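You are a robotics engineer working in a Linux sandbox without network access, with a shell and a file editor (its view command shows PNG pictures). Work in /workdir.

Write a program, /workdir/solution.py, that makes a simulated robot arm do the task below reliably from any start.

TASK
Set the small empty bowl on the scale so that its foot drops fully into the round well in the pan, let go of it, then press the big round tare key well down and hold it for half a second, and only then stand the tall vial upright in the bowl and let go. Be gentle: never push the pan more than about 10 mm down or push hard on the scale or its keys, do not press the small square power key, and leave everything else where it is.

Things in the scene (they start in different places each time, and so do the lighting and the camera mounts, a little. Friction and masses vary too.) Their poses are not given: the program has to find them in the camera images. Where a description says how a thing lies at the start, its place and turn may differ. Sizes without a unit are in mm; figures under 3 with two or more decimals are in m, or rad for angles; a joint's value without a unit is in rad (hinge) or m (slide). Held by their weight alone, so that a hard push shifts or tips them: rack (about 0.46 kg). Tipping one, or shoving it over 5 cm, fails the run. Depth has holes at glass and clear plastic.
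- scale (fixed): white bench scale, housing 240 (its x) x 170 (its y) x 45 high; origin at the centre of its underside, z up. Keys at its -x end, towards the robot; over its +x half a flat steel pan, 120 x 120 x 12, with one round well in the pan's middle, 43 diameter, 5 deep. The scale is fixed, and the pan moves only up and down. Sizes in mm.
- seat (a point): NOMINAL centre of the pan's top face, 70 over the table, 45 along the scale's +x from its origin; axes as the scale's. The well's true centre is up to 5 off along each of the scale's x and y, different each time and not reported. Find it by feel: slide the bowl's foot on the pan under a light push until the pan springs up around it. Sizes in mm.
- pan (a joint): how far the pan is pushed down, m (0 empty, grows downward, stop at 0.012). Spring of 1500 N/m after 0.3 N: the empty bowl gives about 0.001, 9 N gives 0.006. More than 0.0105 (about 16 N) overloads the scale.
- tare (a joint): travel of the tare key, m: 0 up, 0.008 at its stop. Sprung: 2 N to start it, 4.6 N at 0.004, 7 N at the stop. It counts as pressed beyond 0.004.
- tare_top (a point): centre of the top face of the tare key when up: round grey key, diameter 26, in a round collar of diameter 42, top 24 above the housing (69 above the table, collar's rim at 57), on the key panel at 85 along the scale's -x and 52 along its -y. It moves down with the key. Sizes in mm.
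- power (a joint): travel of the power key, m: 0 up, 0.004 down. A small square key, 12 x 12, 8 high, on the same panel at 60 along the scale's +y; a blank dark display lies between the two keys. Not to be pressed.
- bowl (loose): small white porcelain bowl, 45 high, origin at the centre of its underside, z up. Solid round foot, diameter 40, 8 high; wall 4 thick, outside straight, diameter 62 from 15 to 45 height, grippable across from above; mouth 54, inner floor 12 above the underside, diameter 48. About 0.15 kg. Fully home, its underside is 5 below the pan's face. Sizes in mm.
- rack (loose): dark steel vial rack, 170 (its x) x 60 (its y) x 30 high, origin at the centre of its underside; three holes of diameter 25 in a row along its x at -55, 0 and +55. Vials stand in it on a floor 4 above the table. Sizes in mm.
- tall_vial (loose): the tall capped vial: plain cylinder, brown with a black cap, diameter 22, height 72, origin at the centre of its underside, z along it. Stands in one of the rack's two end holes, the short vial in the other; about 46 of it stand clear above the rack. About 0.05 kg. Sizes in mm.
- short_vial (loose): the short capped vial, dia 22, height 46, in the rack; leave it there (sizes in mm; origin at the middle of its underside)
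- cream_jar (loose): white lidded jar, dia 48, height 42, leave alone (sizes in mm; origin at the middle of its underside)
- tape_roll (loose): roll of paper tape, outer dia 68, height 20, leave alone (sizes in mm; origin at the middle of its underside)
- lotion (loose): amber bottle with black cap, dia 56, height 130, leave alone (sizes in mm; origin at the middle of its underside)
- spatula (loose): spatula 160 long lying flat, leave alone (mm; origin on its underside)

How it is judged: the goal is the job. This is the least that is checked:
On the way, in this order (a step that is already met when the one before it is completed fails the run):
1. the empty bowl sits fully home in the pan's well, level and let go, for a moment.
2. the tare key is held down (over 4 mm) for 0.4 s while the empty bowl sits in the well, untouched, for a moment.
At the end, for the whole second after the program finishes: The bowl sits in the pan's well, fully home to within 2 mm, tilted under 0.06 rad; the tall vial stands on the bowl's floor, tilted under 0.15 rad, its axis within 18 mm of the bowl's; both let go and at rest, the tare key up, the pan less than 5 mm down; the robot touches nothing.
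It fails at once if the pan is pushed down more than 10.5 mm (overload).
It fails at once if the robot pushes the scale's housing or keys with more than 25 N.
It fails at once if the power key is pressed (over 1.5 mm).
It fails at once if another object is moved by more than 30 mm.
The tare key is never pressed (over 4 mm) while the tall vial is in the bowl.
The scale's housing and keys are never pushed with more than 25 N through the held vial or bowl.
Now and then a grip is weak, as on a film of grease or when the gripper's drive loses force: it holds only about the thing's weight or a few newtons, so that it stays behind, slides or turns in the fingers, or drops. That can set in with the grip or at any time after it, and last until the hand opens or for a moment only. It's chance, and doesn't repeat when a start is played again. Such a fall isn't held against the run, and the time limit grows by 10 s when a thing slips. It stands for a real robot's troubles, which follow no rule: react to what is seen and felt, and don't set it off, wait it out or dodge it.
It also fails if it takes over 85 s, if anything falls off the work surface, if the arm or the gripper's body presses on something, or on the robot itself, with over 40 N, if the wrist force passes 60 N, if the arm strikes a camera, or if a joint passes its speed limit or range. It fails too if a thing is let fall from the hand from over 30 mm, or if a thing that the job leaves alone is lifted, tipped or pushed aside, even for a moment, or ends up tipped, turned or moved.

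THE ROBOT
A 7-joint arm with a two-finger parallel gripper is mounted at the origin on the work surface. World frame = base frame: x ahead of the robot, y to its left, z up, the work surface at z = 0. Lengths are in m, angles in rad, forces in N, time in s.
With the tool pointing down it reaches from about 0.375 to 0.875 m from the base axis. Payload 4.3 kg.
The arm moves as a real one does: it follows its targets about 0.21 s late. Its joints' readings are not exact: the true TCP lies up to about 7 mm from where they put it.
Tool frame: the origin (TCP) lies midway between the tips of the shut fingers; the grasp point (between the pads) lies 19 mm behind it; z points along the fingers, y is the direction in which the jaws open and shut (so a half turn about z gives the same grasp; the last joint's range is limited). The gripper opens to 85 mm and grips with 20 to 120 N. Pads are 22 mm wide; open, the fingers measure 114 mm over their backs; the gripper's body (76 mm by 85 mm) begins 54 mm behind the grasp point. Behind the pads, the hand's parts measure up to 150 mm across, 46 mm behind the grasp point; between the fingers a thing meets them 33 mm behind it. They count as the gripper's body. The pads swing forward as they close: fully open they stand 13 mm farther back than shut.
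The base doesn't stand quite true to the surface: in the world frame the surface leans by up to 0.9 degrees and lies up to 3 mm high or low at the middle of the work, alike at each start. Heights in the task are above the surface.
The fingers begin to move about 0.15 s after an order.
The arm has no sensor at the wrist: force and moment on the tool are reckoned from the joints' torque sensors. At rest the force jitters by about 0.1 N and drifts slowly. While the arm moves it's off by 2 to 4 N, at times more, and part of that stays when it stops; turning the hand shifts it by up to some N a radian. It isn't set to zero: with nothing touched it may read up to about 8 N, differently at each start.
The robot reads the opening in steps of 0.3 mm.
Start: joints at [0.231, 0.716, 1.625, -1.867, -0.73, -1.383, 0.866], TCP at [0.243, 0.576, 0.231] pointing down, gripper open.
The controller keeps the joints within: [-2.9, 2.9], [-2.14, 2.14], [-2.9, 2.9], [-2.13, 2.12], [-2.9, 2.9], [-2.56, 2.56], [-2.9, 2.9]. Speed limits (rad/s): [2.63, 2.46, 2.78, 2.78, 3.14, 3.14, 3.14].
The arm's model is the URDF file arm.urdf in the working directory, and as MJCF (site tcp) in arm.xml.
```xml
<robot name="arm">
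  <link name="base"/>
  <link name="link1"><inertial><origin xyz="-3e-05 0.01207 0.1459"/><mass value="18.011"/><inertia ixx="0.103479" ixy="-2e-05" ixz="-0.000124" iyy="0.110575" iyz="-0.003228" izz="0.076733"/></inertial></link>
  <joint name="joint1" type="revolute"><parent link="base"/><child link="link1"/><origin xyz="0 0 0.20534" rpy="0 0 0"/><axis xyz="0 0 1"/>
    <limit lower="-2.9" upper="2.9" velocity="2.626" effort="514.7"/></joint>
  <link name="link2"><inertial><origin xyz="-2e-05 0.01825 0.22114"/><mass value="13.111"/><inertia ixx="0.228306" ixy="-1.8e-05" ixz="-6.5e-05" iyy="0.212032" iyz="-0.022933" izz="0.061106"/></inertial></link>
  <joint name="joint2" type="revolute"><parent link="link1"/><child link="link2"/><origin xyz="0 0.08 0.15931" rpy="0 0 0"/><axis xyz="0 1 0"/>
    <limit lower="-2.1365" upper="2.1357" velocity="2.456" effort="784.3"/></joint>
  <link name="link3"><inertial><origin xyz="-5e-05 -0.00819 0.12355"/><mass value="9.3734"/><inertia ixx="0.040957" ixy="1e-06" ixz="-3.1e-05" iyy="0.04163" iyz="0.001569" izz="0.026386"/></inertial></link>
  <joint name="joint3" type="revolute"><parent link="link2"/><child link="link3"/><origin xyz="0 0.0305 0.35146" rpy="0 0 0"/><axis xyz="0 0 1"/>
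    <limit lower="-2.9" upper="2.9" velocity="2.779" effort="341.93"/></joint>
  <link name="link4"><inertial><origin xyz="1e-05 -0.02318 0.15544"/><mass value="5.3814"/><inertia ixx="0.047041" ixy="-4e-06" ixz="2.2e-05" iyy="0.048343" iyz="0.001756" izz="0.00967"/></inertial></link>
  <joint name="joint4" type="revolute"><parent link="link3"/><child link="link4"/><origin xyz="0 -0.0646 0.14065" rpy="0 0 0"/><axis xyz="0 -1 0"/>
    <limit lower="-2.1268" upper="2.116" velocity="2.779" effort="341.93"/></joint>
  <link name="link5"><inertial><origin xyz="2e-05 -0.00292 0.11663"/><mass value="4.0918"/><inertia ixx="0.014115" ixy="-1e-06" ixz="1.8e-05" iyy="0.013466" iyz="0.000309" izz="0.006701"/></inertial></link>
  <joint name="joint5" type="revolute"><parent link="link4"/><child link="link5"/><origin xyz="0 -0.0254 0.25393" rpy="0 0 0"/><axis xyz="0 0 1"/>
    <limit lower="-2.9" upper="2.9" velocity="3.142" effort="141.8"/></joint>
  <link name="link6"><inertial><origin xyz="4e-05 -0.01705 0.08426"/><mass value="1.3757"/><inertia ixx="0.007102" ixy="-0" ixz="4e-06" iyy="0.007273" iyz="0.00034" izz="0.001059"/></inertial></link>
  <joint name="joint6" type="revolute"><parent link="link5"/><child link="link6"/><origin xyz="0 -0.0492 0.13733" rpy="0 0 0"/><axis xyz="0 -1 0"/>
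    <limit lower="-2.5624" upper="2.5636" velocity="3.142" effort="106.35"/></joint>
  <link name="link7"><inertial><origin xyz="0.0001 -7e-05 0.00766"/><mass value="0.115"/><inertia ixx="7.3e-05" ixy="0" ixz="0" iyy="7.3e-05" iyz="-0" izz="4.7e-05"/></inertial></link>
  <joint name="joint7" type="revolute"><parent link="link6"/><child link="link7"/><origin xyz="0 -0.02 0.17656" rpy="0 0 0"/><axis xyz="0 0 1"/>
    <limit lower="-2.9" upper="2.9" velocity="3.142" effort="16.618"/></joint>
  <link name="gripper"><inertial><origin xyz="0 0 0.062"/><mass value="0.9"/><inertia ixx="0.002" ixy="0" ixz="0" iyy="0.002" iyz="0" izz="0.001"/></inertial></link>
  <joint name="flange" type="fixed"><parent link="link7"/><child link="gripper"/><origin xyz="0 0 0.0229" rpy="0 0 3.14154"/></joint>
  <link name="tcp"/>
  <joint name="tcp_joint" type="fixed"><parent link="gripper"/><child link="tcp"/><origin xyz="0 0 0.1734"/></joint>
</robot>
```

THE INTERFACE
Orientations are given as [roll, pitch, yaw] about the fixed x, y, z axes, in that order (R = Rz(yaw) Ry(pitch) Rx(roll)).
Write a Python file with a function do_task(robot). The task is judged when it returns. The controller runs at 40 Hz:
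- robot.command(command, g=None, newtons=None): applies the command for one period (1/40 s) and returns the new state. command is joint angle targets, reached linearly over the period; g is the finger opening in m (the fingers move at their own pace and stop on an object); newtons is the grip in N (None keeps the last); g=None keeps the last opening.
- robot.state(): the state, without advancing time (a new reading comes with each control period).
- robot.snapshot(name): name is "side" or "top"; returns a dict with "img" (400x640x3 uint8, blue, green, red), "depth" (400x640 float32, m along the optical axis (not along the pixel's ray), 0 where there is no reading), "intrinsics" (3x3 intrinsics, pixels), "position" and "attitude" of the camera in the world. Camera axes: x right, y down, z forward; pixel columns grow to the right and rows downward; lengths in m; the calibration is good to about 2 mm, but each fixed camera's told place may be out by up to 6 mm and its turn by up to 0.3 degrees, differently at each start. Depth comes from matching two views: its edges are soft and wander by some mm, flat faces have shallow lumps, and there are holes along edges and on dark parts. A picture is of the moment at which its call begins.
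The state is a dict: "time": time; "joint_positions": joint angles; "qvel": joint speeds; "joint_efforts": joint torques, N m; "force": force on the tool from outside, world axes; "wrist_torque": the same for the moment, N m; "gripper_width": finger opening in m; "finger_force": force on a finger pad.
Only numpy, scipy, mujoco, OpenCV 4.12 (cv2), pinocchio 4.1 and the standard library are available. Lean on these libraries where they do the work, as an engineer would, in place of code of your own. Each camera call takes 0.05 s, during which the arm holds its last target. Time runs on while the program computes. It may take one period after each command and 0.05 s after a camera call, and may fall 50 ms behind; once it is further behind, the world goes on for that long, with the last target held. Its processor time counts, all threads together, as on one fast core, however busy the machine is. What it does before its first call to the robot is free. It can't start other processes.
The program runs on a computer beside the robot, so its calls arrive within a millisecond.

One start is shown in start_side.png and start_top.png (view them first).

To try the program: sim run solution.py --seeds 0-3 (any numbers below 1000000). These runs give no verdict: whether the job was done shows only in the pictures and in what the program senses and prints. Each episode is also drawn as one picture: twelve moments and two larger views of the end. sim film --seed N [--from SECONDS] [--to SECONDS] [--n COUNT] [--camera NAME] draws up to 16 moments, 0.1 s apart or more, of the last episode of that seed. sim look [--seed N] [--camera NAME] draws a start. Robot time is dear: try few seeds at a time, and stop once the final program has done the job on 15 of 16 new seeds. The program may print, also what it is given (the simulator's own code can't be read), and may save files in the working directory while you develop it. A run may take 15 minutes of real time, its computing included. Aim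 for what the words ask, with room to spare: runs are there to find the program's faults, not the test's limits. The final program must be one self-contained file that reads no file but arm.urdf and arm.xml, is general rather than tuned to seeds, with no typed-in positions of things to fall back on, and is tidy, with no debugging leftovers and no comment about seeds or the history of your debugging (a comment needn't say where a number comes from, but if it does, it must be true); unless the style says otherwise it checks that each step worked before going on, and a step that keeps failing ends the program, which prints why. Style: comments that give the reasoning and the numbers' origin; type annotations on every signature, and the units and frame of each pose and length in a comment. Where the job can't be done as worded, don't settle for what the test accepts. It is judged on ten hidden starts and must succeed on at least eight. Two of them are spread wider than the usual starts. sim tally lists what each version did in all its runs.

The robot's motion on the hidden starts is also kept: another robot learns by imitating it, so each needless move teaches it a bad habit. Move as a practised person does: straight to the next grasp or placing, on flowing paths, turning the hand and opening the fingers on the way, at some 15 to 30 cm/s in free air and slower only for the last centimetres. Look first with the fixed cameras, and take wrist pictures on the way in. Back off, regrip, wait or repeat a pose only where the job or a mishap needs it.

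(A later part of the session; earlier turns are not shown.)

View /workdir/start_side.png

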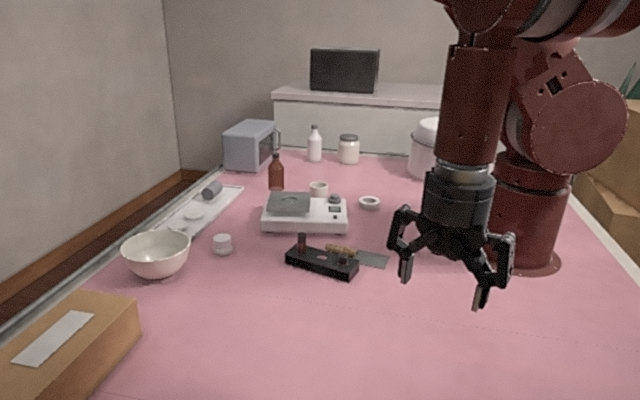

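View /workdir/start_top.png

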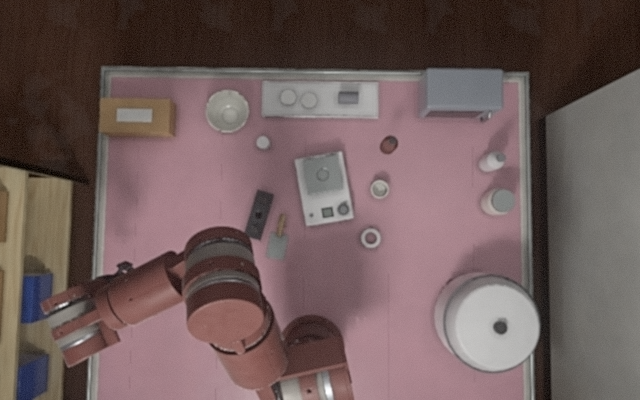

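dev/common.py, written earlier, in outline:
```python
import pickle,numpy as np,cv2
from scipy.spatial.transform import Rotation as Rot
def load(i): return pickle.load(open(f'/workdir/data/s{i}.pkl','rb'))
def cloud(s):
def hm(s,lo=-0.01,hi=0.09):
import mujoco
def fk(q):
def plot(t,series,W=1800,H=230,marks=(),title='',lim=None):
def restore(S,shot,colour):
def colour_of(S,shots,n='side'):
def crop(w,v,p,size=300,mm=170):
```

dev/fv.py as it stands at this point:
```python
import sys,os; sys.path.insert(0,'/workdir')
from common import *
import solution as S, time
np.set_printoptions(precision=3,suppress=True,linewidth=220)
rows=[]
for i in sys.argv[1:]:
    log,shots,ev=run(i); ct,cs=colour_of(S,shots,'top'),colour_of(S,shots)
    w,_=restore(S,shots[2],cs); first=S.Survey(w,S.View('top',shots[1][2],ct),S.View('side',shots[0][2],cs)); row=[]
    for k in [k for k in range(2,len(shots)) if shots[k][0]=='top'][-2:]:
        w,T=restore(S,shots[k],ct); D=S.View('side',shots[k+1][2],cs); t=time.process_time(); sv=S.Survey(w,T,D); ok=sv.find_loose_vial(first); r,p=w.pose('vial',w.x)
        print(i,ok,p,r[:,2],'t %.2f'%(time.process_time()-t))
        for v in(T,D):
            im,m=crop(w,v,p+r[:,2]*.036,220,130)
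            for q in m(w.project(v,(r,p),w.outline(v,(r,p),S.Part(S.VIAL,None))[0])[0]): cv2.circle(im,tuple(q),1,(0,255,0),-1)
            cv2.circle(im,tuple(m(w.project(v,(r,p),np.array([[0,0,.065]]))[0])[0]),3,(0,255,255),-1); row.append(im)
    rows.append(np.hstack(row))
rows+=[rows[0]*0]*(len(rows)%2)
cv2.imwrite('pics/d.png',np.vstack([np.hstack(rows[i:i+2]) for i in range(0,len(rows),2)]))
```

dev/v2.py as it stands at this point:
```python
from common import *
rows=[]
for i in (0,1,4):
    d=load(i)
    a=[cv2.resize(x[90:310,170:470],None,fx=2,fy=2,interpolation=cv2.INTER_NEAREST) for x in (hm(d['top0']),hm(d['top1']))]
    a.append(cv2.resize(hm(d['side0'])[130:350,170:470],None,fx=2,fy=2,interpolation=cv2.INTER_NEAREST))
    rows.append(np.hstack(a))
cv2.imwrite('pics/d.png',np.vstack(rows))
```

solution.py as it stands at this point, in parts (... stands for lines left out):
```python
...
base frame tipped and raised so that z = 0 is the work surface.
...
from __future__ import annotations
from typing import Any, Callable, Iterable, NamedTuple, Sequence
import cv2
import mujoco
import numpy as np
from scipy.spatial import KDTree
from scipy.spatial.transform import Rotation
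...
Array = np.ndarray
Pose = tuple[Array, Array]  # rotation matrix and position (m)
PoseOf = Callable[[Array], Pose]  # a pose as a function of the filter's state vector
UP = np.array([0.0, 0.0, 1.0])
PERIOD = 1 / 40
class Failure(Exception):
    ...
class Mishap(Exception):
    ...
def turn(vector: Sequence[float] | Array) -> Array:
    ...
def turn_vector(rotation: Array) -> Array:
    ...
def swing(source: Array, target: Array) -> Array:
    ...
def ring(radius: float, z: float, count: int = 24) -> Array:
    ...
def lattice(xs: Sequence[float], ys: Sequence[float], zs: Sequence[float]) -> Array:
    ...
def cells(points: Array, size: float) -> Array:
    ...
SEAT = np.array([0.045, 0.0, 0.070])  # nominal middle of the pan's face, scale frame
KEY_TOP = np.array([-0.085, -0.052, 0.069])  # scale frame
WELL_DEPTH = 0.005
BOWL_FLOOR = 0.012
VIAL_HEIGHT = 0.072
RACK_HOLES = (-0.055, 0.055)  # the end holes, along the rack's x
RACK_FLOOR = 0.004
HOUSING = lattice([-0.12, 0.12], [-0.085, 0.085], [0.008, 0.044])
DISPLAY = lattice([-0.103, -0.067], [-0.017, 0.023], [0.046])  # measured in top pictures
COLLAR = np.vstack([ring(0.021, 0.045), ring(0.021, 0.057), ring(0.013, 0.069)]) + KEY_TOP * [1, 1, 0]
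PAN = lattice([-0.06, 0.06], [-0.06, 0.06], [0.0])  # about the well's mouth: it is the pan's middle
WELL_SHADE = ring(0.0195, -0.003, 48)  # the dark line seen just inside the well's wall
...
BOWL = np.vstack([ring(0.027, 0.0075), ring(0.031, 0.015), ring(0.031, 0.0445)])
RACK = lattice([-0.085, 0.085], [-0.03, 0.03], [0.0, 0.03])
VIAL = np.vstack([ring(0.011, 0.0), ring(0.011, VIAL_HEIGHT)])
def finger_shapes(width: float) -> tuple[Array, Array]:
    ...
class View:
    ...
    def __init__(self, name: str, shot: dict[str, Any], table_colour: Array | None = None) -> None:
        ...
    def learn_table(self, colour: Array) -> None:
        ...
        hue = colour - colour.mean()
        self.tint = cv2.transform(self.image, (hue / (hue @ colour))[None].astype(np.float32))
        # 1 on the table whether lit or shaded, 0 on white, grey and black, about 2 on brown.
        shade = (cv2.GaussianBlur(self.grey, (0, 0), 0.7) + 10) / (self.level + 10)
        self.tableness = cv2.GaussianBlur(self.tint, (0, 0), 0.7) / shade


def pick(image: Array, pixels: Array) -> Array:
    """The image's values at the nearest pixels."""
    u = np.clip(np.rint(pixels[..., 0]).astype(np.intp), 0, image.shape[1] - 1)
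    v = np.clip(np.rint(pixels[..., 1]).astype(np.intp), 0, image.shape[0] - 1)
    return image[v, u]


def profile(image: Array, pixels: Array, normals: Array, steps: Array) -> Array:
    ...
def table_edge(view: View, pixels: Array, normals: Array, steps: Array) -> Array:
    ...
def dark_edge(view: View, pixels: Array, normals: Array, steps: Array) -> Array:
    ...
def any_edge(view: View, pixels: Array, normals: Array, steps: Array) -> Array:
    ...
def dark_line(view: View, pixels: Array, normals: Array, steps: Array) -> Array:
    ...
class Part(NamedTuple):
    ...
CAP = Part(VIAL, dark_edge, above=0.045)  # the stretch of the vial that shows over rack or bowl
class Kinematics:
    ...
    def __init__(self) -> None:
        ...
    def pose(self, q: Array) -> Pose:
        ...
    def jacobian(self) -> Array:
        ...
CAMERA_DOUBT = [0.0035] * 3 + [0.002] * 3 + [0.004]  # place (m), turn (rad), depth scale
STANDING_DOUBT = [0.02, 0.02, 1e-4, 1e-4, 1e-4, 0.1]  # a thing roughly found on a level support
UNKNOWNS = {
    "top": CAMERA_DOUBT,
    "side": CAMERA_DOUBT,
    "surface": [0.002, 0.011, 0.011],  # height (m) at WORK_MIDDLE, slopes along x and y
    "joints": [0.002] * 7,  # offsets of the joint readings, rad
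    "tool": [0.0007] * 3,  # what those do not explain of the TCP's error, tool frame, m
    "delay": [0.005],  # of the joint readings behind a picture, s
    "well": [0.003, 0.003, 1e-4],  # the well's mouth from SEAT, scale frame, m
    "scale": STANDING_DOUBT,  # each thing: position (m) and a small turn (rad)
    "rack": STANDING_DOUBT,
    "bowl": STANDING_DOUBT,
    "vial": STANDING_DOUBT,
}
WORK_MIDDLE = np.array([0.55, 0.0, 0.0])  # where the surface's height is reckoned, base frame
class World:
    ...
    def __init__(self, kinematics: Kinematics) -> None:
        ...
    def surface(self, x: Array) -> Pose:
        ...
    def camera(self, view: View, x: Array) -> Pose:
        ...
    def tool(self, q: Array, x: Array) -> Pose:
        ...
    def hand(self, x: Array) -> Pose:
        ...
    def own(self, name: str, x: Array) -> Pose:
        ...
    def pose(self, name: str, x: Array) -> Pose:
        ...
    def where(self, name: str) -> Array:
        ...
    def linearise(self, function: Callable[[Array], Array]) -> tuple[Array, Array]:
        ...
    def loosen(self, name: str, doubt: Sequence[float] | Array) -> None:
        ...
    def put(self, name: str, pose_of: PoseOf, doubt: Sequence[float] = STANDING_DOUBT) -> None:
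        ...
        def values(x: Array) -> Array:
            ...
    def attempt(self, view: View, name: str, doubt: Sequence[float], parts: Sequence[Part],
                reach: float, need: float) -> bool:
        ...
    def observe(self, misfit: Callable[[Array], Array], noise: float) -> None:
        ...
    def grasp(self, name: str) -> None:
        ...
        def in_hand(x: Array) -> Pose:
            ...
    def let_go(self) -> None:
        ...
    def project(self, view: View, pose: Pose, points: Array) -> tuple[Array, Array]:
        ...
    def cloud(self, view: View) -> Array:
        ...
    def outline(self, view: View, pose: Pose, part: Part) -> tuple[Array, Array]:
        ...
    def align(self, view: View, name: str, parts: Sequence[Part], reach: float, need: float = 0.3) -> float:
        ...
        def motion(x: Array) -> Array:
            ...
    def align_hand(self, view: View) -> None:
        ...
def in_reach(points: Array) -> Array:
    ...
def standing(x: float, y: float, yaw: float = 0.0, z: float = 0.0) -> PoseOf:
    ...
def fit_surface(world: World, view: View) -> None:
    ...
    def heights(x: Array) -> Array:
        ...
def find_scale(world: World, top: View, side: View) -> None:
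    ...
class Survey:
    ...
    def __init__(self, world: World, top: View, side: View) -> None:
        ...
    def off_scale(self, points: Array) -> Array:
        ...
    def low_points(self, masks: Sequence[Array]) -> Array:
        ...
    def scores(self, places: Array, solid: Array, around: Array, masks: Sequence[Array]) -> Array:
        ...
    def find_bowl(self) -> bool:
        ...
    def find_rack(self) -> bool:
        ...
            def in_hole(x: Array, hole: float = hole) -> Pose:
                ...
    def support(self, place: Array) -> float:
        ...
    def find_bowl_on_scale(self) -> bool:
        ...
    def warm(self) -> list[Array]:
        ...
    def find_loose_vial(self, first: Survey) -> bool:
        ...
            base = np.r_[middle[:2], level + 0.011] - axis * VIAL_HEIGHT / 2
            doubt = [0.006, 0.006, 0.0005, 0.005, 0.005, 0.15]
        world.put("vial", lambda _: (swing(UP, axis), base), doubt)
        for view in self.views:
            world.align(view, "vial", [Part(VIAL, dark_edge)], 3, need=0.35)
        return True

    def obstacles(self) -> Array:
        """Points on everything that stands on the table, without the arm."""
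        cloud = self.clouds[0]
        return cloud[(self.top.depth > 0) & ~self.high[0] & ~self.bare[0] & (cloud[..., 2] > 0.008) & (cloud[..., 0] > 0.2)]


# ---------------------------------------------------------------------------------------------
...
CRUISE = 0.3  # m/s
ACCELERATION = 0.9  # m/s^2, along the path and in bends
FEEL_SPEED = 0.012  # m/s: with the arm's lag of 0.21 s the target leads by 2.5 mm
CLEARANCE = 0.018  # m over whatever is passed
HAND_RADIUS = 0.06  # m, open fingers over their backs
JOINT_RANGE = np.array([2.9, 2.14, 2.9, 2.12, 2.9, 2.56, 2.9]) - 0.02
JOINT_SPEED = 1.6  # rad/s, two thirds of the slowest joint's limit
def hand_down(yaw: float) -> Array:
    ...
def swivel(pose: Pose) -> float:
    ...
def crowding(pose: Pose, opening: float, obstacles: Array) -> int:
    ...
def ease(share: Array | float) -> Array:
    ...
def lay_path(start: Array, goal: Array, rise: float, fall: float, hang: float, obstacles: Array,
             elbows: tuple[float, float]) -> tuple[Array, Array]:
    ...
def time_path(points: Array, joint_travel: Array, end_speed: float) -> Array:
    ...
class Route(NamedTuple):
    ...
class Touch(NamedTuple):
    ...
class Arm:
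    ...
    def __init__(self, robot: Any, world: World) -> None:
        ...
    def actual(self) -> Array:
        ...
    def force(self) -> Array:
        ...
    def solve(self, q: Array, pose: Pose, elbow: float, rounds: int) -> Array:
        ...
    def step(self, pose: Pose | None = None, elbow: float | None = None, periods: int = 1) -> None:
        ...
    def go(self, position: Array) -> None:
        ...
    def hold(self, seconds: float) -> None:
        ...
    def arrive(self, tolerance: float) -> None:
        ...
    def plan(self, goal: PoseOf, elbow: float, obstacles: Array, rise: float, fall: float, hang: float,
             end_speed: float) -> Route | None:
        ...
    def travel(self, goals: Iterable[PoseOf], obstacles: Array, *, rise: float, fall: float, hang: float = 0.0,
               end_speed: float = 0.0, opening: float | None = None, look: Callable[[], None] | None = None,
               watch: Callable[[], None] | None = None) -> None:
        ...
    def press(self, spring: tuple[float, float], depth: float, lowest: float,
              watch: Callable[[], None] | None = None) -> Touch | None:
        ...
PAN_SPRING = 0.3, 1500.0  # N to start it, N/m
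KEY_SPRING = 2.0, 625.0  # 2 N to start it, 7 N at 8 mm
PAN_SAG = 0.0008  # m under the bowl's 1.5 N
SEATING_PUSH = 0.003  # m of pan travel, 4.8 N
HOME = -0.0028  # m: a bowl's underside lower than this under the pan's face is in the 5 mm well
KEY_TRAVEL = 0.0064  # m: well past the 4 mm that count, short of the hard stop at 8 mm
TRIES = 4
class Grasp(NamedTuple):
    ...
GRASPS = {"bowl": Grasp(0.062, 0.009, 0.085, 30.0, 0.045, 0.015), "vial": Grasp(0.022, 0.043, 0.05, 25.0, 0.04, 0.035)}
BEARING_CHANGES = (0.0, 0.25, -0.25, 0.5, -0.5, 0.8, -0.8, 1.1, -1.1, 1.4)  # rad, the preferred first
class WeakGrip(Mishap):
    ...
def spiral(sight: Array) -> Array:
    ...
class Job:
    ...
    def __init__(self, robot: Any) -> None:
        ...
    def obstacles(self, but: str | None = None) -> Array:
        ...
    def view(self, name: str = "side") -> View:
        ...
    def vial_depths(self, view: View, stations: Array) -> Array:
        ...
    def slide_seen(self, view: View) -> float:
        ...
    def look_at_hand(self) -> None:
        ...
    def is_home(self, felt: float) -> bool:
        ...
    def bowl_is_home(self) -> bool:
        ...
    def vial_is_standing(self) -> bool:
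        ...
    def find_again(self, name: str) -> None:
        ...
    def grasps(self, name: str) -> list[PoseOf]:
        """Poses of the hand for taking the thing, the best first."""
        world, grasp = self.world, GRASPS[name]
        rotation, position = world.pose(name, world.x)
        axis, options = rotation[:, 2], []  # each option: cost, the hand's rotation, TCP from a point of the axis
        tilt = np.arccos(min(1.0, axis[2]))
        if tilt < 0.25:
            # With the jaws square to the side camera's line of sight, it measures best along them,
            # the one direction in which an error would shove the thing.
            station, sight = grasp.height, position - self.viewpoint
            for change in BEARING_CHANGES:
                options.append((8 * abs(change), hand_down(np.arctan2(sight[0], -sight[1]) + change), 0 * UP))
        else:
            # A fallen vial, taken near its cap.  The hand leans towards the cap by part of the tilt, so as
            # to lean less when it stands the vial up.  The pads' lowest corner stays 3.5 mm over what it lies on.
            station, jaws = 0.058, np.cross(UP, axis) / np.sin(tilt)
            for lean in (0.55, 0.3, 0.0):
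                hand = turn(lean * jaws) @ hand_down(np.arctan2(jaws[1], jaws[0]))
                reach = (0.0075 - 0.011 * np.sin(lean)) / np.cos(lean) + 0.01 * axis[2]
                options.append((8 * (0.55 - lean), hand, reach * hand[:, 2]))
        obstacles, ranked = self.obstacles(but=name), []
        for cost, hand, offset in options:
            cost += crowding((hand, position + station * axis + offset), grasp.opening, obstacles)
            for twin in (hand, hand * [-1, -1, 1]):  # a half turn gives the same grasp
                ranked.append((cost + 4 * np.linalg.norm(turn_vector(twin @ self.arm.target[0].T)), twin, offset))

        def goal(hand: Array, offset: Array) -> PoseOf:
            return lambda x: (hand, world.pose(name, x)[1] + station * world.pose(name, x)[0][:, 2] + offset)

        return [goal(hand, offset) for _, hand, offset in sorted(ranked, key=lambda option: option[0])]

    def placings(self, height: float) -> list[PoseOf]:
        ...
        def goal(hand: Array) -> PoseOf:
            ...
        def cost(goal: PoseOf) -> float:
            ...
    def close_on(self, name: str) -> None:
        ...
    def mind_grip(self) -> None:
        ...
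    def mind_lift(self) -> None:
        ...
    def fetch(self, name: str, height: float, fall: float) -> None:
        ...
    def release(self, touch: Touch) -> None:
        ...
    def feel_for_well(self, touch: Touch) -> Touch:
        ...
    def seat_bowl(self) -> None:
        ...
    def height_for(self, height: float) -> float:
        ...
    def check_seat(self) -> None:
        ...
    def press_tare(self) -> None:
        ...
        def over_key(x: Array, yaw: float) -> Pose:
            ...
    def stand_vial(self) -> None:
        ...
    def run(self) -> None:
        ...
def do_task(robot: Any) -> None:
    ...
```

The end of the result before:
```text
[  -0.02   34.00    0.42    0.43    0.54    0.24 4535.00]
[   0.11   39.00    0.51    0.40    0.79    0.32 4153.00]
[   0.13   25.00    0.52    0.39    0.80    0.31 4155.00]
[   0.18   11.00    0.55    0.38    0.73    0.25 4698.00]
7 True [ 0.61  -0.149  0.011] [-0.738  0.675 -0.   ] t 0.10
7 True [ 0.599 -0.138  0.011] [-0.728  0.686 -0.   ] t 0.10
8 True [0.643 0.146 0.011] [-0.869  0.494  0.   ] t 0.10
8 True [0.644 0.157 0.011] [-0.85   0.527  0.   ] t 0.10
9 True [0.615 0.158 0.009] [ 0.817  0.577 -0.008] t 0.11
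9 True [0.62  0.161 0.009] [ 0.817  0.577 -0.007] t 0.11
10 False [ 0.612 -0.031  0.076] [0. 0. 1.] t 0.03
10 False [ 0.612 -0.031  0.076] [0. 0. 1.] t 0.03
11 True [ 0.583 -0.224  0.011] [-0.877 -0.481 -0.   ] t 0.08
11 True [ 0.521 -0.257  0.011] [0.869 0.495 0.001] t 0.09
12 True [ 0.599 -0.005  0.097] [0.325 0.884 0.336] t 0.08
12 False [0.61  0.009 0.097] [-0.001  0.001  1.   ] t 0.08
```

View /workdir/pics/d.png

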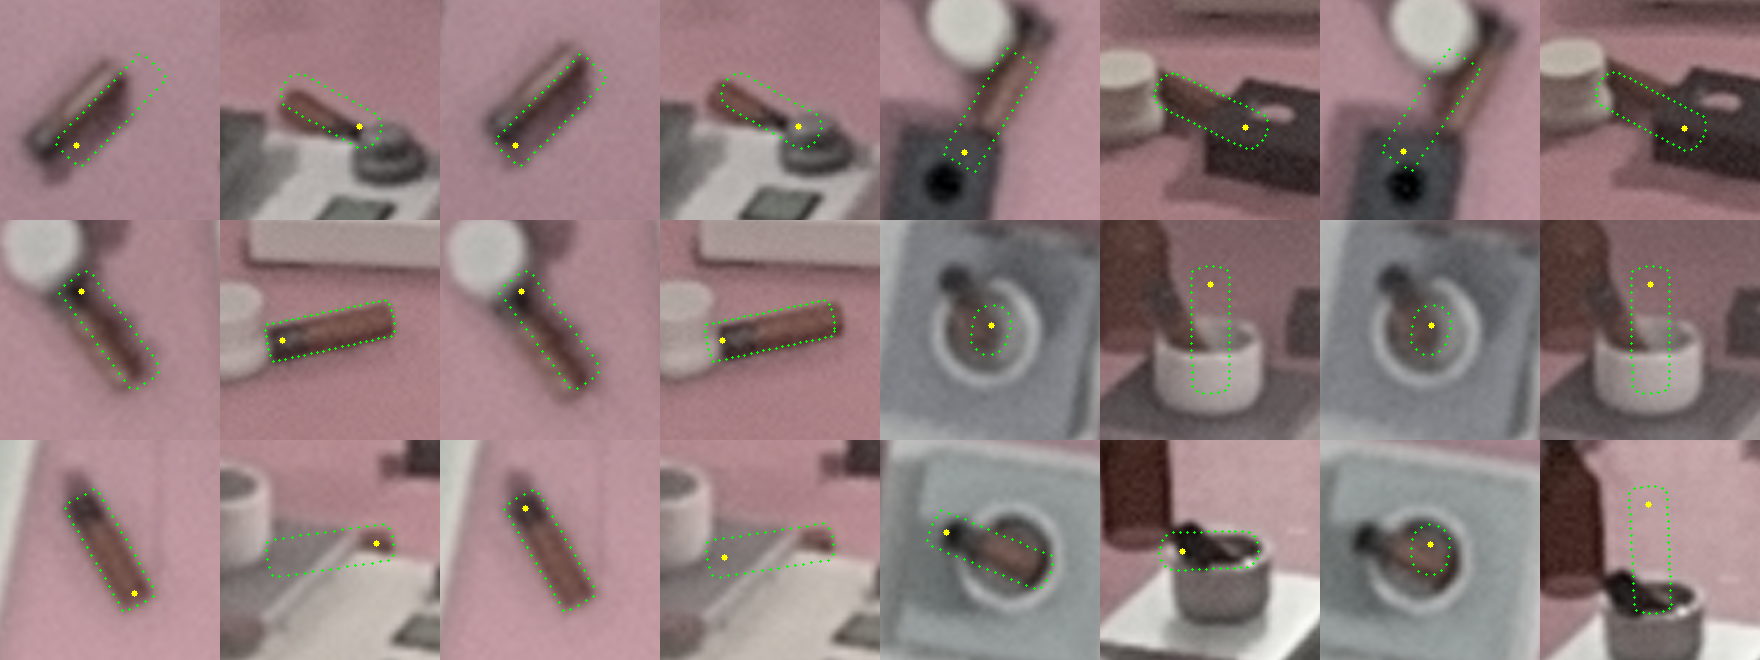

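```bash
cd /workdir; python - <<'E'
s=open('solution.py').read()
def rep(a,b,n=1):
    global s
    assert s.count(a)>=1,a
    s=s.replace(a,b)
a=s.index("    def warm("); b=s.index("    def obstacles(self) -> Array:\n        \"\"\"Points on everything that stands")
s=s[:a]+'''    def resting_poses(self, seeds: Sequence[Array]) -> tuple[Array, Array]:
        """Undersides and axes of the ways a vial can rest: in the bowl, or near one of the seeds."""
        floor = self.world.where("bowl") + BOWL_FLOOR * UP
        spread = np.arange(-6, 7) * 0.002
        square = lattice(spread, spread, [0.0])
        bases, axes = [floor + square], [np.tile(UP, (len(square), 1))]
        for tilt in np.radians([28, 35, 42, 48]):
            # Leaning on the rim, which is 27 mm out and 33 mm up; at 48 degrees its heel meets the far wall.
            out = ring(1.0, 0.0, 48)
            heel = 0.027 - 0.033 * np.tan(tilt) - 0.011 * np.cos(tilt)
            for beside in (-0.004, 0.0, 0.004):
                bases.append(floor + heel * out + beside * np.cross(UP, out) + 0.011 * np.sin(tilt) * UP)
                axes.append(np.sin(tilt) * out + np.cos(tilt) * UP)
        for seed in seeds:
            if np.linalg.norm(seed[:2] - floor[:2]) < 0.03:
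                continue
            places = np.r_[seed[:2], self.support(seed)] + 1.25 * square
            bases.append(places)
            axes.append(np.tile(UP, (len(places), 1)))
            for axis in ring(1.0, 0.0, 60):
                bases.append(places + 0.011 * UP - 0.026 * axis)  # the seed is the middle of the brown part
                axes.append(np.tile(axis, (len(places), 1)))
        return np.vstack(bases), np.vstack(axes)

    def find_loose_vial(self, first: Survey) -> bool:
        """Find the tall vial, standing, lying or leaning in the bowl, by its brown body and black cap.

        What was brown or black in the first survey already (spatula, rack, keys) is passed over.
        """
        world, seeds, planes = self.world, [], []
        for i, view in enumerate(self.views):
            brown, black = view.vial_colours()
            for plane, old in zip((brown, black), first.views[i].vial_colours()):
                # The lotion is brown too, but clear, so it has no depth.
                old = cv2.dilate(old * ~first.high[i] * (abs(first.clouds[i][..., 2] - self.clouds[i][..., 2]) < 0.015), None)
                plane *= (1 - old) * ~self.high[i]
            brown *= view.depth > 0
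            planes.append([cv2.GaussianBlur(plane, (0, 0), 1.3) for plane in (brown, black)])
            _, labels, stats, _ = cv2.connectedComponentsWithStats(((brown > 0.5) & in_reach(self.clouds[i])).astype(np.uint8))
            areas = stats[1:, cv2.CC_STAT_AREA]
            seeds += [np.median(self.clouds[i][labels == 1 + k], axis=0) for k in np.argsort(-areas)[:2] if areas[k] >= 12]
        bases, axes = self.resting_poses(seeds)
        # Stations along the axis (m): one short of the vial, five on its body, two on its cap, one past it.
        stations = np.array([-0.006, 0.004, 0.014, 0.025, 0.036, 0.046, 0.059, 0.067, 0.080])
        wanted = np.array([[-1, 1, 1, 1, 1, 1, -0.5, -0.5, -0.5], [0, 0, 0, 0, 0, 0, 1.5, 1.5, -0.5]]) / 8
        points = bases[:, None] + axes[:, None] * stations[:, None]
        scores = np.zeros(len(points))
        for view, (brown, black) in zip(self.views, planes):
            pixels, depths = world.project(view, (np.eye(3), 0 * UP), points)
            seen = pick(view.depth, pixels)
            there = (seen == 0) | (abs(seen - depths) < 0.04)
            score = (pick(brown, pixels) * there) @ wanted[0] + (pick(black, pixels) * there) @ wanted[1]
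            if view is self.top:  # of a standing vial it sees just the cap
                score = np.where(axes[:, 2] > 0.99, 0.5 * pick(black, pixels[:, 7]), score)
            scores += score
        best = scores.argmax()
        print("vial score", scores[best], len(seeds))
        if scores[best] < 0.45:
            return False
        world.put("vial", lambda _: (swing(UP, axes[best]), bases[best]), [0.002, 0.002, 0.0005, 0.01, 0.01, 0.05])
        return True

'''+s[b:]
rep('''

def pick(image''','''
    def vial_colours(self) -> tuple[Array, Array]:
        """How brown and how black each pixel is, 0 to 1.  Brown is measured square to both grey
        and the table's colour, so that neither shadows nor glints count."""
        across = np.cross(self.table_colour, [1.0, 1.0, 1.0])
        across *= np.sign(across @ [0.0, 1.0, 2.0]) / np.linalg.norm(across)  # towards orange
        grey = cv2.GaussianBlur(self.grey, (0, 0), 0.7)
        orange = cv2.GaussianBlur(cv2.transform(self.image, across[None].astype(np.float32)), (0, 0), 0.7) / (grey + 10)
        brown = np.clip((orange - 0.03) / 0.06, 0, 1)
        black = np.clip((0.75 - grey / self.level) / 0.25, 0, 1) * np.clip((1.0 - self.tableness) / 0.4, 0, 1)
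        return brown, black * (1 - brown)


def pick(image''')
rep("+ 0.01 * axis[2]","+ 0.007 * axis[2]")
open('solution.py','w').write(s)
E
python - <<'E'
s=open('/workdir/dev/fv.py').read()
s=s.replace("    rows.append(","""        if len(row)==2:
          for v in (T,D):
            b,k_=v.vial_colours(); v2=S.View(v.name,shots[k+(v is D)][2]); v2.image=np.dstack([k_,b*0,b]).astype(np.float32)*255; row.append(crop(w,v2,p+r[:,2]*.036,220,130)[0])
    rows.append(""").replace("rows+=[rows[0]*0]*(len(rows)%2)\n","").replace("np.vstack([np.hstack(rows[i:i+2]) for i in range(0,len(rows),2)])","np.vstack(rows)")
open('/workdir/dev/fv.py','w').write(s)
E
OMP_NUM_THREADS=1 python dev/fv.py 7 8 9 10 11 12
```

View /workdir/pics/d.png

```text
vial score 0.7812703066220905 2
7 True [ 0.609 -0.135  0.011] [-0.669  0.743  0.   ] t 0.07
vial score 0.808620590350527 2
7 True [ 0.607 -0.135  0.011] [-0.669  0.743  0.   ] t 0.06
vial score 0.8872695858836659 2
8 True [0.608 0.166 0.011] [ 0.914 -0.407  0.   ] t 0.05
vial score 0.8603534862620164 2
8 True [0.607 0.169 0.011] [ 0.866 -0.5    0.   ] t 0.06
vial score 1.2245186228904856 2
9 True [0.616 0.164 0.011] [0.809 0.588 0.   ] t 0.05
vial score 1.2390899504492232 2
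9 True [0.615 0.164 0.011] [0.809 0.588 0.   ] t 0.05
vial score 0.8313715376591233 2
10 True [ 0.613 -0.029  0.081] [0.372 0.286 0.883] t 0.03
vial score 0.8199246201726851 2
10 True [ 0.613 -0.029  0.081] [0.372 0.286 0.883] t 0.03
vial score 0.5072527851786273 1
11 True [ 0.568 -0.232  0.011] [-0.914 -0.407  0.   ] t 0.04
vial score 0.49316509948619114 1
11 True [ 0.523 -0.253  0.011] [0.914 0.407 0.   ] t 0.04
vial score 0.9131262764021812 1
12 True [ 0.608 -0.005  0.084] [0.097 0.737 0.669] t 0.03
vial score 0.8893338379092643 1
12 True [ 0.608 -0.005  0.084] [0.097 0.737 0.669] t 0.03
```

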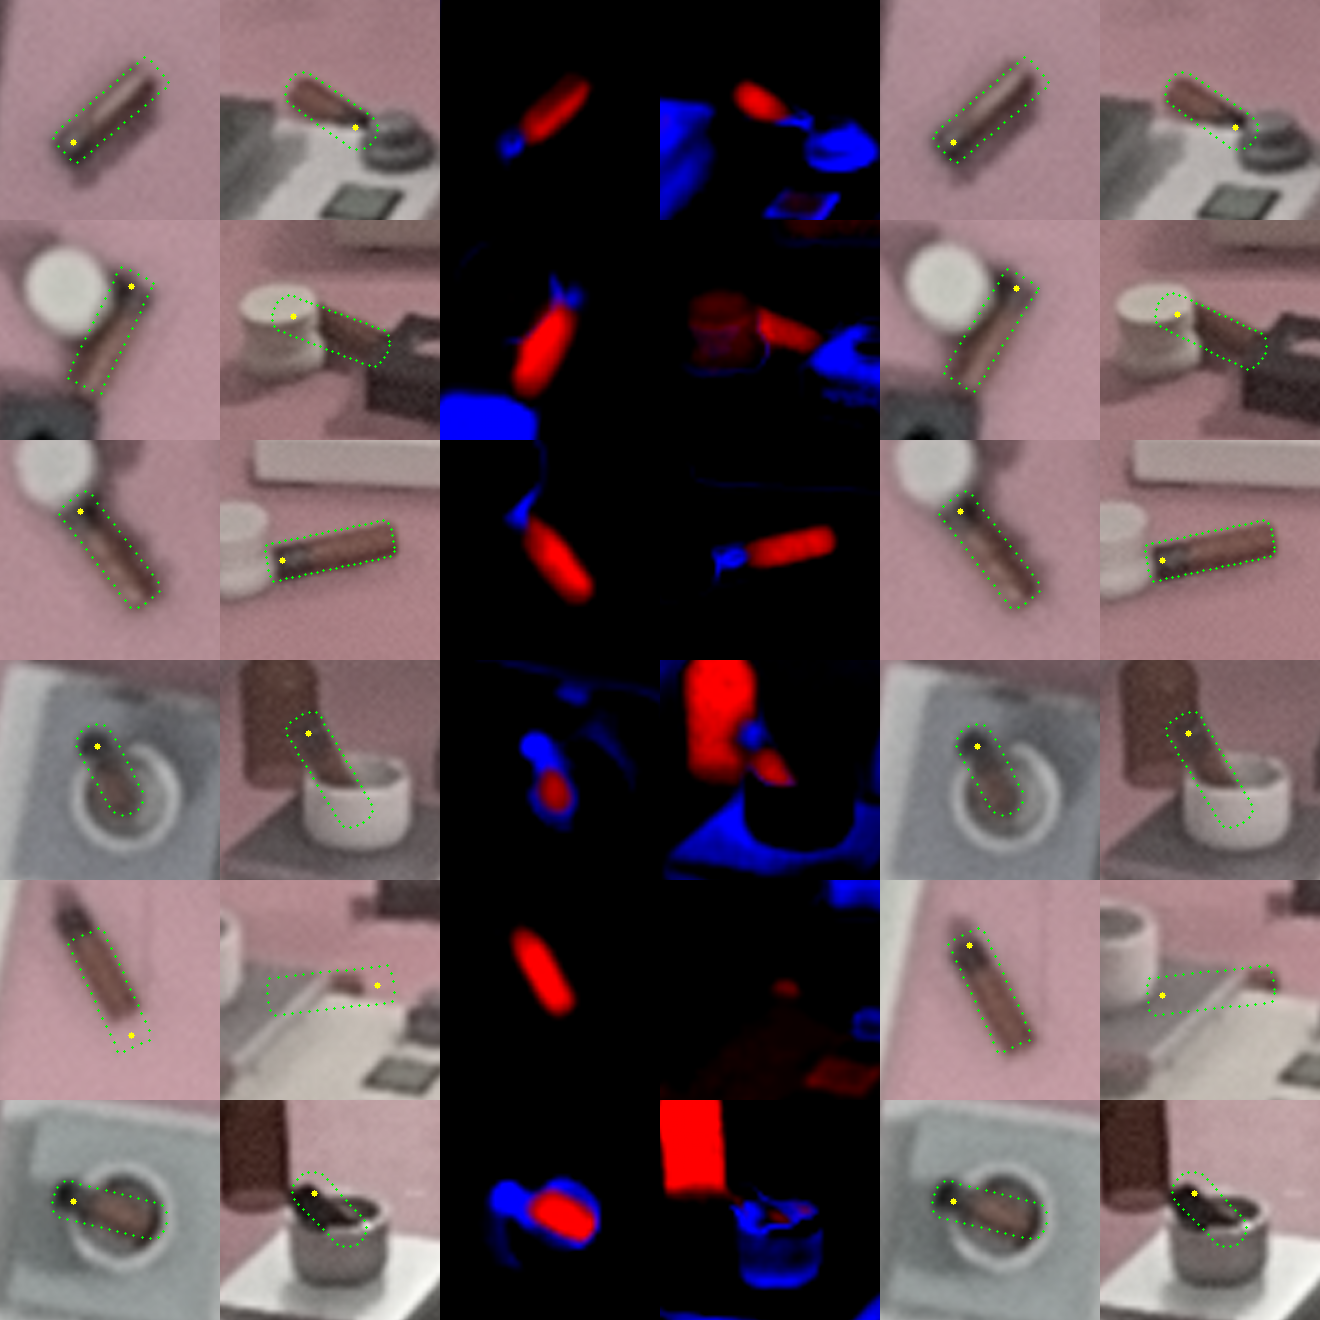

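```bash
cd /workdir; sed -i 's|\* np.clip((1.0 - self.tableness) / 0.4, 0, 1)|* np.clip(1.5 - self.tableness, 0.4, 1)|; s/np.radians(\[28, 35, 42, 48\])/np.radians([28, 35, 42, 48, 54])/; s/at 48 degrees its heel/at some 50 degrees its heel/; s/scores\[best\] < 0.45/scores[best] < 0.4/' solution.py; OMP_NUM_THREADS=1 python dev/fv.py 7 8 9 10 11 12 | paste - -
cat > dev/c7.py <<'E'
import sys; sys.path.insert(0,'/workdir')
from common import *
np.set_printoptions(precision=1,suppress=True,linewidth=200)
log,shots,ev=run(sys.argv[1]); a,b=map(float,sys.argv[2:4]); print([(round(t,2),n) for t,n in ev]); p0=None
for q,g,s in log:
    if a<s['time']<b:
        p=fk(s['joint_positions'])[1]; p0=p if p0 is None else p0
        print('%.2f'%s['time'],(p-p0)*1000,'cmd',(fk(q)[1]-p0)*1000,s['force'],'w %.1f ff %.1f'%(s['gripper_width']*1000,s['finger_force']),g)
E
python - <<'E'
import sys; sys.path.insert(0,'dev')
from common import *
for i in range(7,13):
    log,_,ev=run(i); F=np.array([l[2]['force'] for l in log]); t=np.array([l[2]['time'] for l in log]); n=np.linalg.norm(F-F[0],axis=1); print(i,[(round(t[k],2),round(n[k])) for k in np.flatnonzero(n>12)])
E
python dev/c7.py 10 12.2 14.1
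```

```text
vial score 0.8762298521929139 2	7 True [ 0.612 -0.135  0.011] [-0.743  0.669  0.   ] t 0.06
vial score 0.8890411794694655 2	7 True [ 0.607 -0.13   0.011] [-0.743  0.669  0.   ] t 0.05
vial score 0.9535188553409961 2	8 True [0.608 0.166 0.011] [ 0.914 -0.407  0.   ] t 0.05
vial score 0.9203936561013562 2	8 True [0.607 0.169 0.011] [ 0.866 -0.5    0.   ] t 0.05
vial score 1.264837624832893 2	9 True [0.616 0.164 0.011] [0.809 0.588 0.   ] t 0.05
vial score 1.2775175809759354 2	9 True [0.615 0.164 0.011] [0.809 0.588 0.   ] t 0.05
vial score 0.8830011064003145 2	10 True [ 0.613 -0.029  0.081] [0.372 0.286 0.883] t 0.03
vial score 0.8721806239224748 2	10 True [ 0.613 -0.029  0.081] [0.372 0.286 0.883] t 0.03
vial score 0.6155697270005476 1	11 True [ 0.524 -0.256  0.011] [0.866 0.5   0.   ] t 0.04
vial score 0.6095477549315547 1	11 True [ 0.523 -0.253  0.011] [0.914 0.407 0.   ] t 0.04
vial score 0.9997762978164246 1	12 True [ 0.605 -0.004  0.084] [0.192 0.718 0.669] t 0.03
vial score 0.9915780598461403 1	12 True [ 0.6   -0.002  0.084] [0.284 0.687 0.669] t 0.03
7 [(np.float64(3.36), 26), (np.float64(3.38), 31), (np.float64(3.41), 22), (np.float64(3.43), 18), (np.float64(3.46), 15), (np.float64(3.48), 14), (np.float64(3.51), 13)]
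8 [(np.float64(4.89), 24), (np.float64(4.92), 33), (np.float64(4.94), 17), (np.float64(4.97), 14), (np.float64(4.99), 13)]
9 [(np.float64(4.74), 29), (np.float64(4.77), 28), (np.float64(4.79), 28), (np.float64(4.82), 25), (np.float64(4.84), 22), (np.float64(4.87), 21), (np.float64(4.89), 18)]
10 [(np.float64(3.36), 20), (np.float64(3.38), 27), (np.float64(3.41), 19), (np.float64(3.43), 15), (np.float64(3.46), 14), (np.float64(3.48), 13), (np.float64(3.51), 13), (np.float64(15.16), 12), (np.float64(15.18), 15), (np.float64(15.21), 36), (np.float64(15.23), 48), (np.float64(15.26), 45), (np.float64(15.28), 38), (np.float64(15.31), 27), (np.float64(15.33), 15), (np.float64(15.36), 14)]
11 [(np.float64(3.03), 25), (np.float64(3.06), 33), (np.float64(3.08), 28), (np.float64(3.11), 25), (np.float64(3.13), 25), (np.float64(3.16), 24)]
12 [(np.float64(2.98), 24), (np.float64(3.0), 29), (np.float64(3.02), 18), (np.float64(3.05), 13)]
[(0.26, 'travel'), (3.01, 'close_on'), (3.36, 'travel'), (5.53, 'press'), (6.63, 'release'), (6.83, 'travel'), (8.43, 'press'), (9.73, 'travel'), (11.86, 'close_on'), (12.23, 'travel'), (12.96, 'close_on'), (13.23, 'travel'), (15.13, 'press'), (15.16, 'release'), (15.21, 'travel'), (16.23, 'find_again'), (16.23, 'travel')]
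12.21 [0. 0. 0.] cmd [-0.3  0.1  0.8] [1.5 2.8 3.6] w 21.8 ff 2.9 0.0
12.23 [ 0. -0.  0.] cmd [-0.3  0.1  1. ] [-0.1  2.9  9.1] w 21.1 ff 26.1 0.0
12.26 [-0. -0.  0.] cmd [-0.3  0.1  1.6] [-0.2  2.9 10.7] w 21.1 ff 26.4 0.0
12.28 [ 0. -0.  0.] cmd [-0.3  0.1  2.1] [-0.1  2.9 10.7] w 21.1 ff 26.3 0.0
12.31 [ 0. -0.  0.] cmd [-0.3  0.1  3.6] [-0.2  2.8 10.4] w 21.1 ff 26.3 0.0
12.33 [ 0. -0.  0.] cmd [-0.3  0.1  5.5] [-0.2  2.8 10.6] w 21.1 ff 26.3 0.0
12.36 [-0. -0.  0.] cmd [-0.3  0.   8.1] [-0.1  2.8 10.6] w 21.1 ff 26.3 0.0
12.38 [-0. -0.  0.] cmd [-0.2 -0.  11.1] [-0.2  2.8 10.5] w 21.1 ff 26.3 0.0
12.41 [ 0. -0.  0.] cmd [-0.2 -0.1 14.8] [1.2 2.6 2.5] w 21.1 ff 25.6 0.0
12.43 [0. 0. 0.] cmd [-0.2 -0.1 19. ] [0.8 3.1 1.6] w 21.1 ff 25.6 0.0
12.46 [0.  0.  0.3] cmd [-0.2 -0.2 23.8] [1.2 2.6 1.7] w 21.1 ff 25.6 0.0
12.48 [-0.2  0.2  0.9] cmd [-0.2 -0.2 29.1] [1.  3.  1.1] w 21.6 ff 12.2 0.0
12.51 [-0.7  0.6  2. ] cmd [-0.1 -0.3 34.3] [0.8 2.6 1.4] w 21.8 ff 6.1 0.0
12.53 [-1.5  1.3  3.5] cmd [-0.6  0.5  4.8] [1.4 3.3 0.5] w 21.8 ff 3.0 0.038
12.56 [-2.5  2.   5.7] cmd [-0.6  0.5  4.8] [0.9 3.4 1.2] w 22.1 ff 1.3 0.038
12.58 [-3.4  2.6  8.3] cmd [-0.6  0.5  4.8] [0.6 3.7 2.2] w 22.4 ff 1.5 0.038
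12.61 [-3.7  2.8 10.8] cmd [-0.6  0.5  4.8] [0.6 3.9 2.5] w 22.4 ff 1.4 0.038
12.63 [-3.3  2.6 12.7] cmd [-0.6  0.5  4.8] [0.6 3.2 3.1] w 22.4 ff 0.3 0.038
12.66 [-2.7  2.2 14. ] cmd [-0.6  0.5  4.8] [0.9 3.2 3.1] w 22.1 ff 0.5 0.038
12.68 [-2.2  2.  14.5] cmd [-0.6  0.5  4.8] [0.8 3.2 3.2] w 24.4 ff 0.0 0.038
12.71 [-1.7  1.6 14.4] cmd [-0.7  0.6  2. ] [0.7 3.3 2.6] w 28.1 ff 0.0 0.038
12.73 [-1.   1.2 14. ] cmd [-0.6  0.5  1.4] [0.9 3.2 3.2] w 31.7 ff 0.0 0.038
12.76 [-0.4  0.8 13.2] cmd [-0.5  0.4  0.9] [1.  2.9 3.7] w 35.4 ff 0.0 0.038
12.78 [ 0.1  0.4 12.2] cmd [-0.5  0.3  0.3] [1.5 2.8 3.5] w 37.4 ff 0.0 0.038
12.81 [ 0.4  0.1 11. ] cmd [-0.4  0.2 -0.2] [1.6 2.7 3.2] w 38.0 ff 0.0 0.038
12.83 [ 0.5 -0.1  9.6] cmd [-0.3  0.1 -0.7] [1.  2.7 3.5] w 38.0 ff 0.0 0.038
12.86 [ 0.4 -0.2  8.1] cmd [-0.3  0.1 -0.7] [1.1 2.2 3.5] w 38.0 ff 0.0 0.038
12.88 [ 0.1 -0.2  6.5] cmd [-0.3  0.1 -0.7] [0.5 2.  3.5] w 38.0 ff 0.0 0.038
12.91 [-0.2 -0.2  5. ] cmd [-0.3  0.1 -0.7] [1.4 2.4 3.4] w 38.0 ff 0.0 0.038
12.93 [-0.5 -0.2  3.5] cmd [-0.3  0.1 -0.7] [1.4 2.7 3.2] w 38.0 ff 0.0 0.038
12.96 [-0.8 -0.2  2.2] cmd [-0.3  0.1 -0.7] [1.2 2.5 3.3] w 38.0 ff 0.0 0.038
12.98 [-1.1 -0.2  1. ] cmd [-0.3  0.1 -0.7] [1.  2.4 3.2] w 38.0 ff 0.0 0.0
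13.01 [-1.3 -0.1  0.1] cmd [-0.3  0.1 -0.5] [0.8 2.4 3. ] w 38.0 ff 0.0 0.0
13.03 [-1.4 -0.1 -0.6] cmd [-0.3  0.1 -0.2] [0.6 2.5 2.7] w 38.0 ff 0.0 0.0
13.06 [-1.5 -0.2 -1.1] cmd [-0.3  0.1  0. ] [0.7 2.7 2.7] w 38.0 ff 0.0 0.0
13.08 [-1.5 -0.2 -1.3] cmd [-0.3  0.1  0. ] [0.8 2.9 2.7] w 38.0 ff 0.0 0.0
13.11 [-1.4 -0.2 -1.4] cmd [-0.3  0.1  0. ] [0.7 2.9 2.9] w 38.0 ff 0.0 0.0
13.13 [-1.4 -0.3 -1.4] cmd [-0.3  0.1  0. ] [0.9 2.9 3.3] w 35.6 ff 0.0 0.0
13.16 [-1.4 -0.2 -1.4] cmd [-0.3  0.1  0. ] [0.8 3.  3. ] w 32.0 ff 0.0 0.0
13.18 [-1.3 -0.3 -1.4] cmd [-0.3  0.1  0. ] [0.8 2.9 3.3] w 28.3 ff 0.0 0.0
13.21 [-1.3 -0.2 -1.4] cmd [-0.3  0.1  0. ] [0.6 2.9 3.2] w 24.7 ff 0.0 0.0
13.23 [-1.3 -0.1 -1.4] cmd [-0.3  0.1  0. ] [ 0.5  3.  12.3] w 21.3 ff 25.1 0.0
13.26 [-1.3 -0.1 -1.4] cmd [-0.3  0.1  0.6] [-0.   2.1 10.5] w 21.3 ff 25.8 0.0
13.28 [-1.2 -0.  -1.4] cmd [-0.3  0.1  1.1] [-0.6  1.6 11.8] w 21.3 ff 26.0 0.0
13.31 [-1.2  0.  -1.4] cmd [-0.3  0.1  2.6] [-0.8  1.4 12.6] w 21.3 ff 26.0 0.0
13.33 [-1.2  0.  -1.4] cmd [-0.3  0.1  4.5] [-0.9  1.4 12.3] w 21.3 ff 26.0 0.0
13.36 [-1.2  0.  -1.4] cmd [-0.3  0.   7.1] [-0.8  1.3 12.1] w 21.3 ff 26.0 0.0
13.38 [-1.2  0.  -1.4] cmd [-0.2 -0.  10.2] [0.  2.  7.4] w 21.3 ff 25.6 0.0
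13.41 [-1.1  0.  -1.3] cmd [-0.2 -0.1 13.8] [0.6 3.1 2. ] w 21.3 ff 25.1 0.0
13.43 [-1.  -0.  -0.9] cmd [-0.2 -0.1 18. ] [0.6 3.  1.9] w 21.3 ff 25.1 0.0
13.46 [-0.8 -0.1 -0.4] cmd [-0.2 -0.2 22.8] [0.8 3.  1.8] w 21.3 ff 25.1 0.0
13.48 [-0.5 -0.1  0.5] cmd [-0.2 -0.2 28.1] [1.5 2.8 2. ] w 21.3 ff 25.1 0.0
13.51 [-0.6  0.1  1.8] cmd [-0.1 -0.3 33.3] [1.3 2.9 1.6] w 21.3 ff 25.1 0.0
13.53 [-1.1  0.5  3.6] cmd [-0.1 -0.4 37.9] [1.6 3.4 1.8] w 21.3 ff 25.1 0.0
13.56 [-1.7  1.2  5.9] cmd [-0.1 -0.4 41.9] [1.7 2.9 1.5] w 21.3 ff 25.0 0.0
13.58 [-2.4  1.9  8.9] cmd [-0.1 -0.4 45.4] [0.5 2.7 1.5] w 21.3 ff 25.1 0.0
13.61 [-2.9  2.4 12.5] cmd [-0.  -0.1 48.4] [0.9 2.8 1. ] w 21.3 ff 25.1 0.0
13.63 [-3.1  2.6 16.7] cmd [ 0.1  1.  51.6] [0.1 2.8 1.2] w 21.3 ff 25.1 0.0
13.66 [-2.9  2.5 21.3] cmd [ 0.3  2.7 54.9] [-0.2  3.   1.4] w 21.3 ff 25.1 0.0
13.68 [-2.5  2.2 26.2] cmd [ 0.5  5.2 58.5] [-0.4  3.2  1.7] w 21.3 ff 25.1 0.0
13.71 [-1.7  1.6 31.3] cmd [ 0.8  8.4 62.2] [0.3 3.1 1.6] w 21.3 ff 25.1 0.0
13.73 [-0.8  1.  36.4] cmd [ 1.2 12.4 65.9] [0.7 2.9 2.3] w 21.3 ff 25.1 0.0
13.76 [ 0.1  0.6 41.3] cmd [ 1.7 17.1 69.7] [0.9 1.9 2.4] w 21.3 ff 25.1 0.0
13.78 [ 0.9  0.5 46. ] cmd [ 2.2 22.4 73.6] [1.2 1.2 2.8] w 21.3 ff 25.1 0.0
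13.81 [ 1.7  0.9 50.4] cmd [ 2.7 28.4 77.5] [1.3 0.9 2.5] w 21.3 ff 25.1 0.0
13.83 [ 2.2  2.  54.5] cmd [ 3.3 34.8 81.3] [1.8 0.8 2.9] w 21.3 ff 25.1 0.0
13.86 [ 2.7  3.8 58.5] cmd [ 4.  41.4 84.9] [0.4 0.8 1.6] w 21.3 ff 25.1 0.0
13.88 [ 3.6  6.2 62.4] cmd [ 4.6 48.1 88.3] [1.2 1.  2. ] w 21.3 ff 25.1 0.0
13.91 [ 4.6  9.2 66.4] cmd [ 5.2 54.9 91.5] [1.8 1.6 2.9] w 21.3 ff 25.1 0.0
13.93 [ 5.7 13.  70.2] cmd [ 5.9 61.7 94.6] [1.4 0.7 2.5] w 21.3 ff 25.1 0.0
13.96 [ 6.7 17.4 73.9] cmd [ 6.5 68.6 97.6] [1.8 0.7 2.2] w 21.3 ff 25.1 0.0
13.98 [ 7.5 22.6 77.5] cmd [  7.2  75.6 100.4] [0.4 0.9 2.4] w 21.3 ff 25.1 0.0
14.01 [ 8.2 28.3 80.9] cmd [  7.8  82.6 103.1] [1.5 1.8 1.9] w 21.3 ff 25.1 0.0
14.03 [ 8.7 34.5 84.2] cmd [  8.5  89.6 105.7] [1.2 1.8 1.9] w 21.3 ff 25.1 0.0
14.06 [ 9.2 41.  87.5] cmd [  9.1  96.7 108.2] [0.  2.2 2.1] w 21.3 ff 25.1 0.0
14.08 [ 9.6 47.8 90.7] cmd [  9.8 103.8 110.6] [1.  2.7 0.8] w 21.3 ff 25.1 0.0
```

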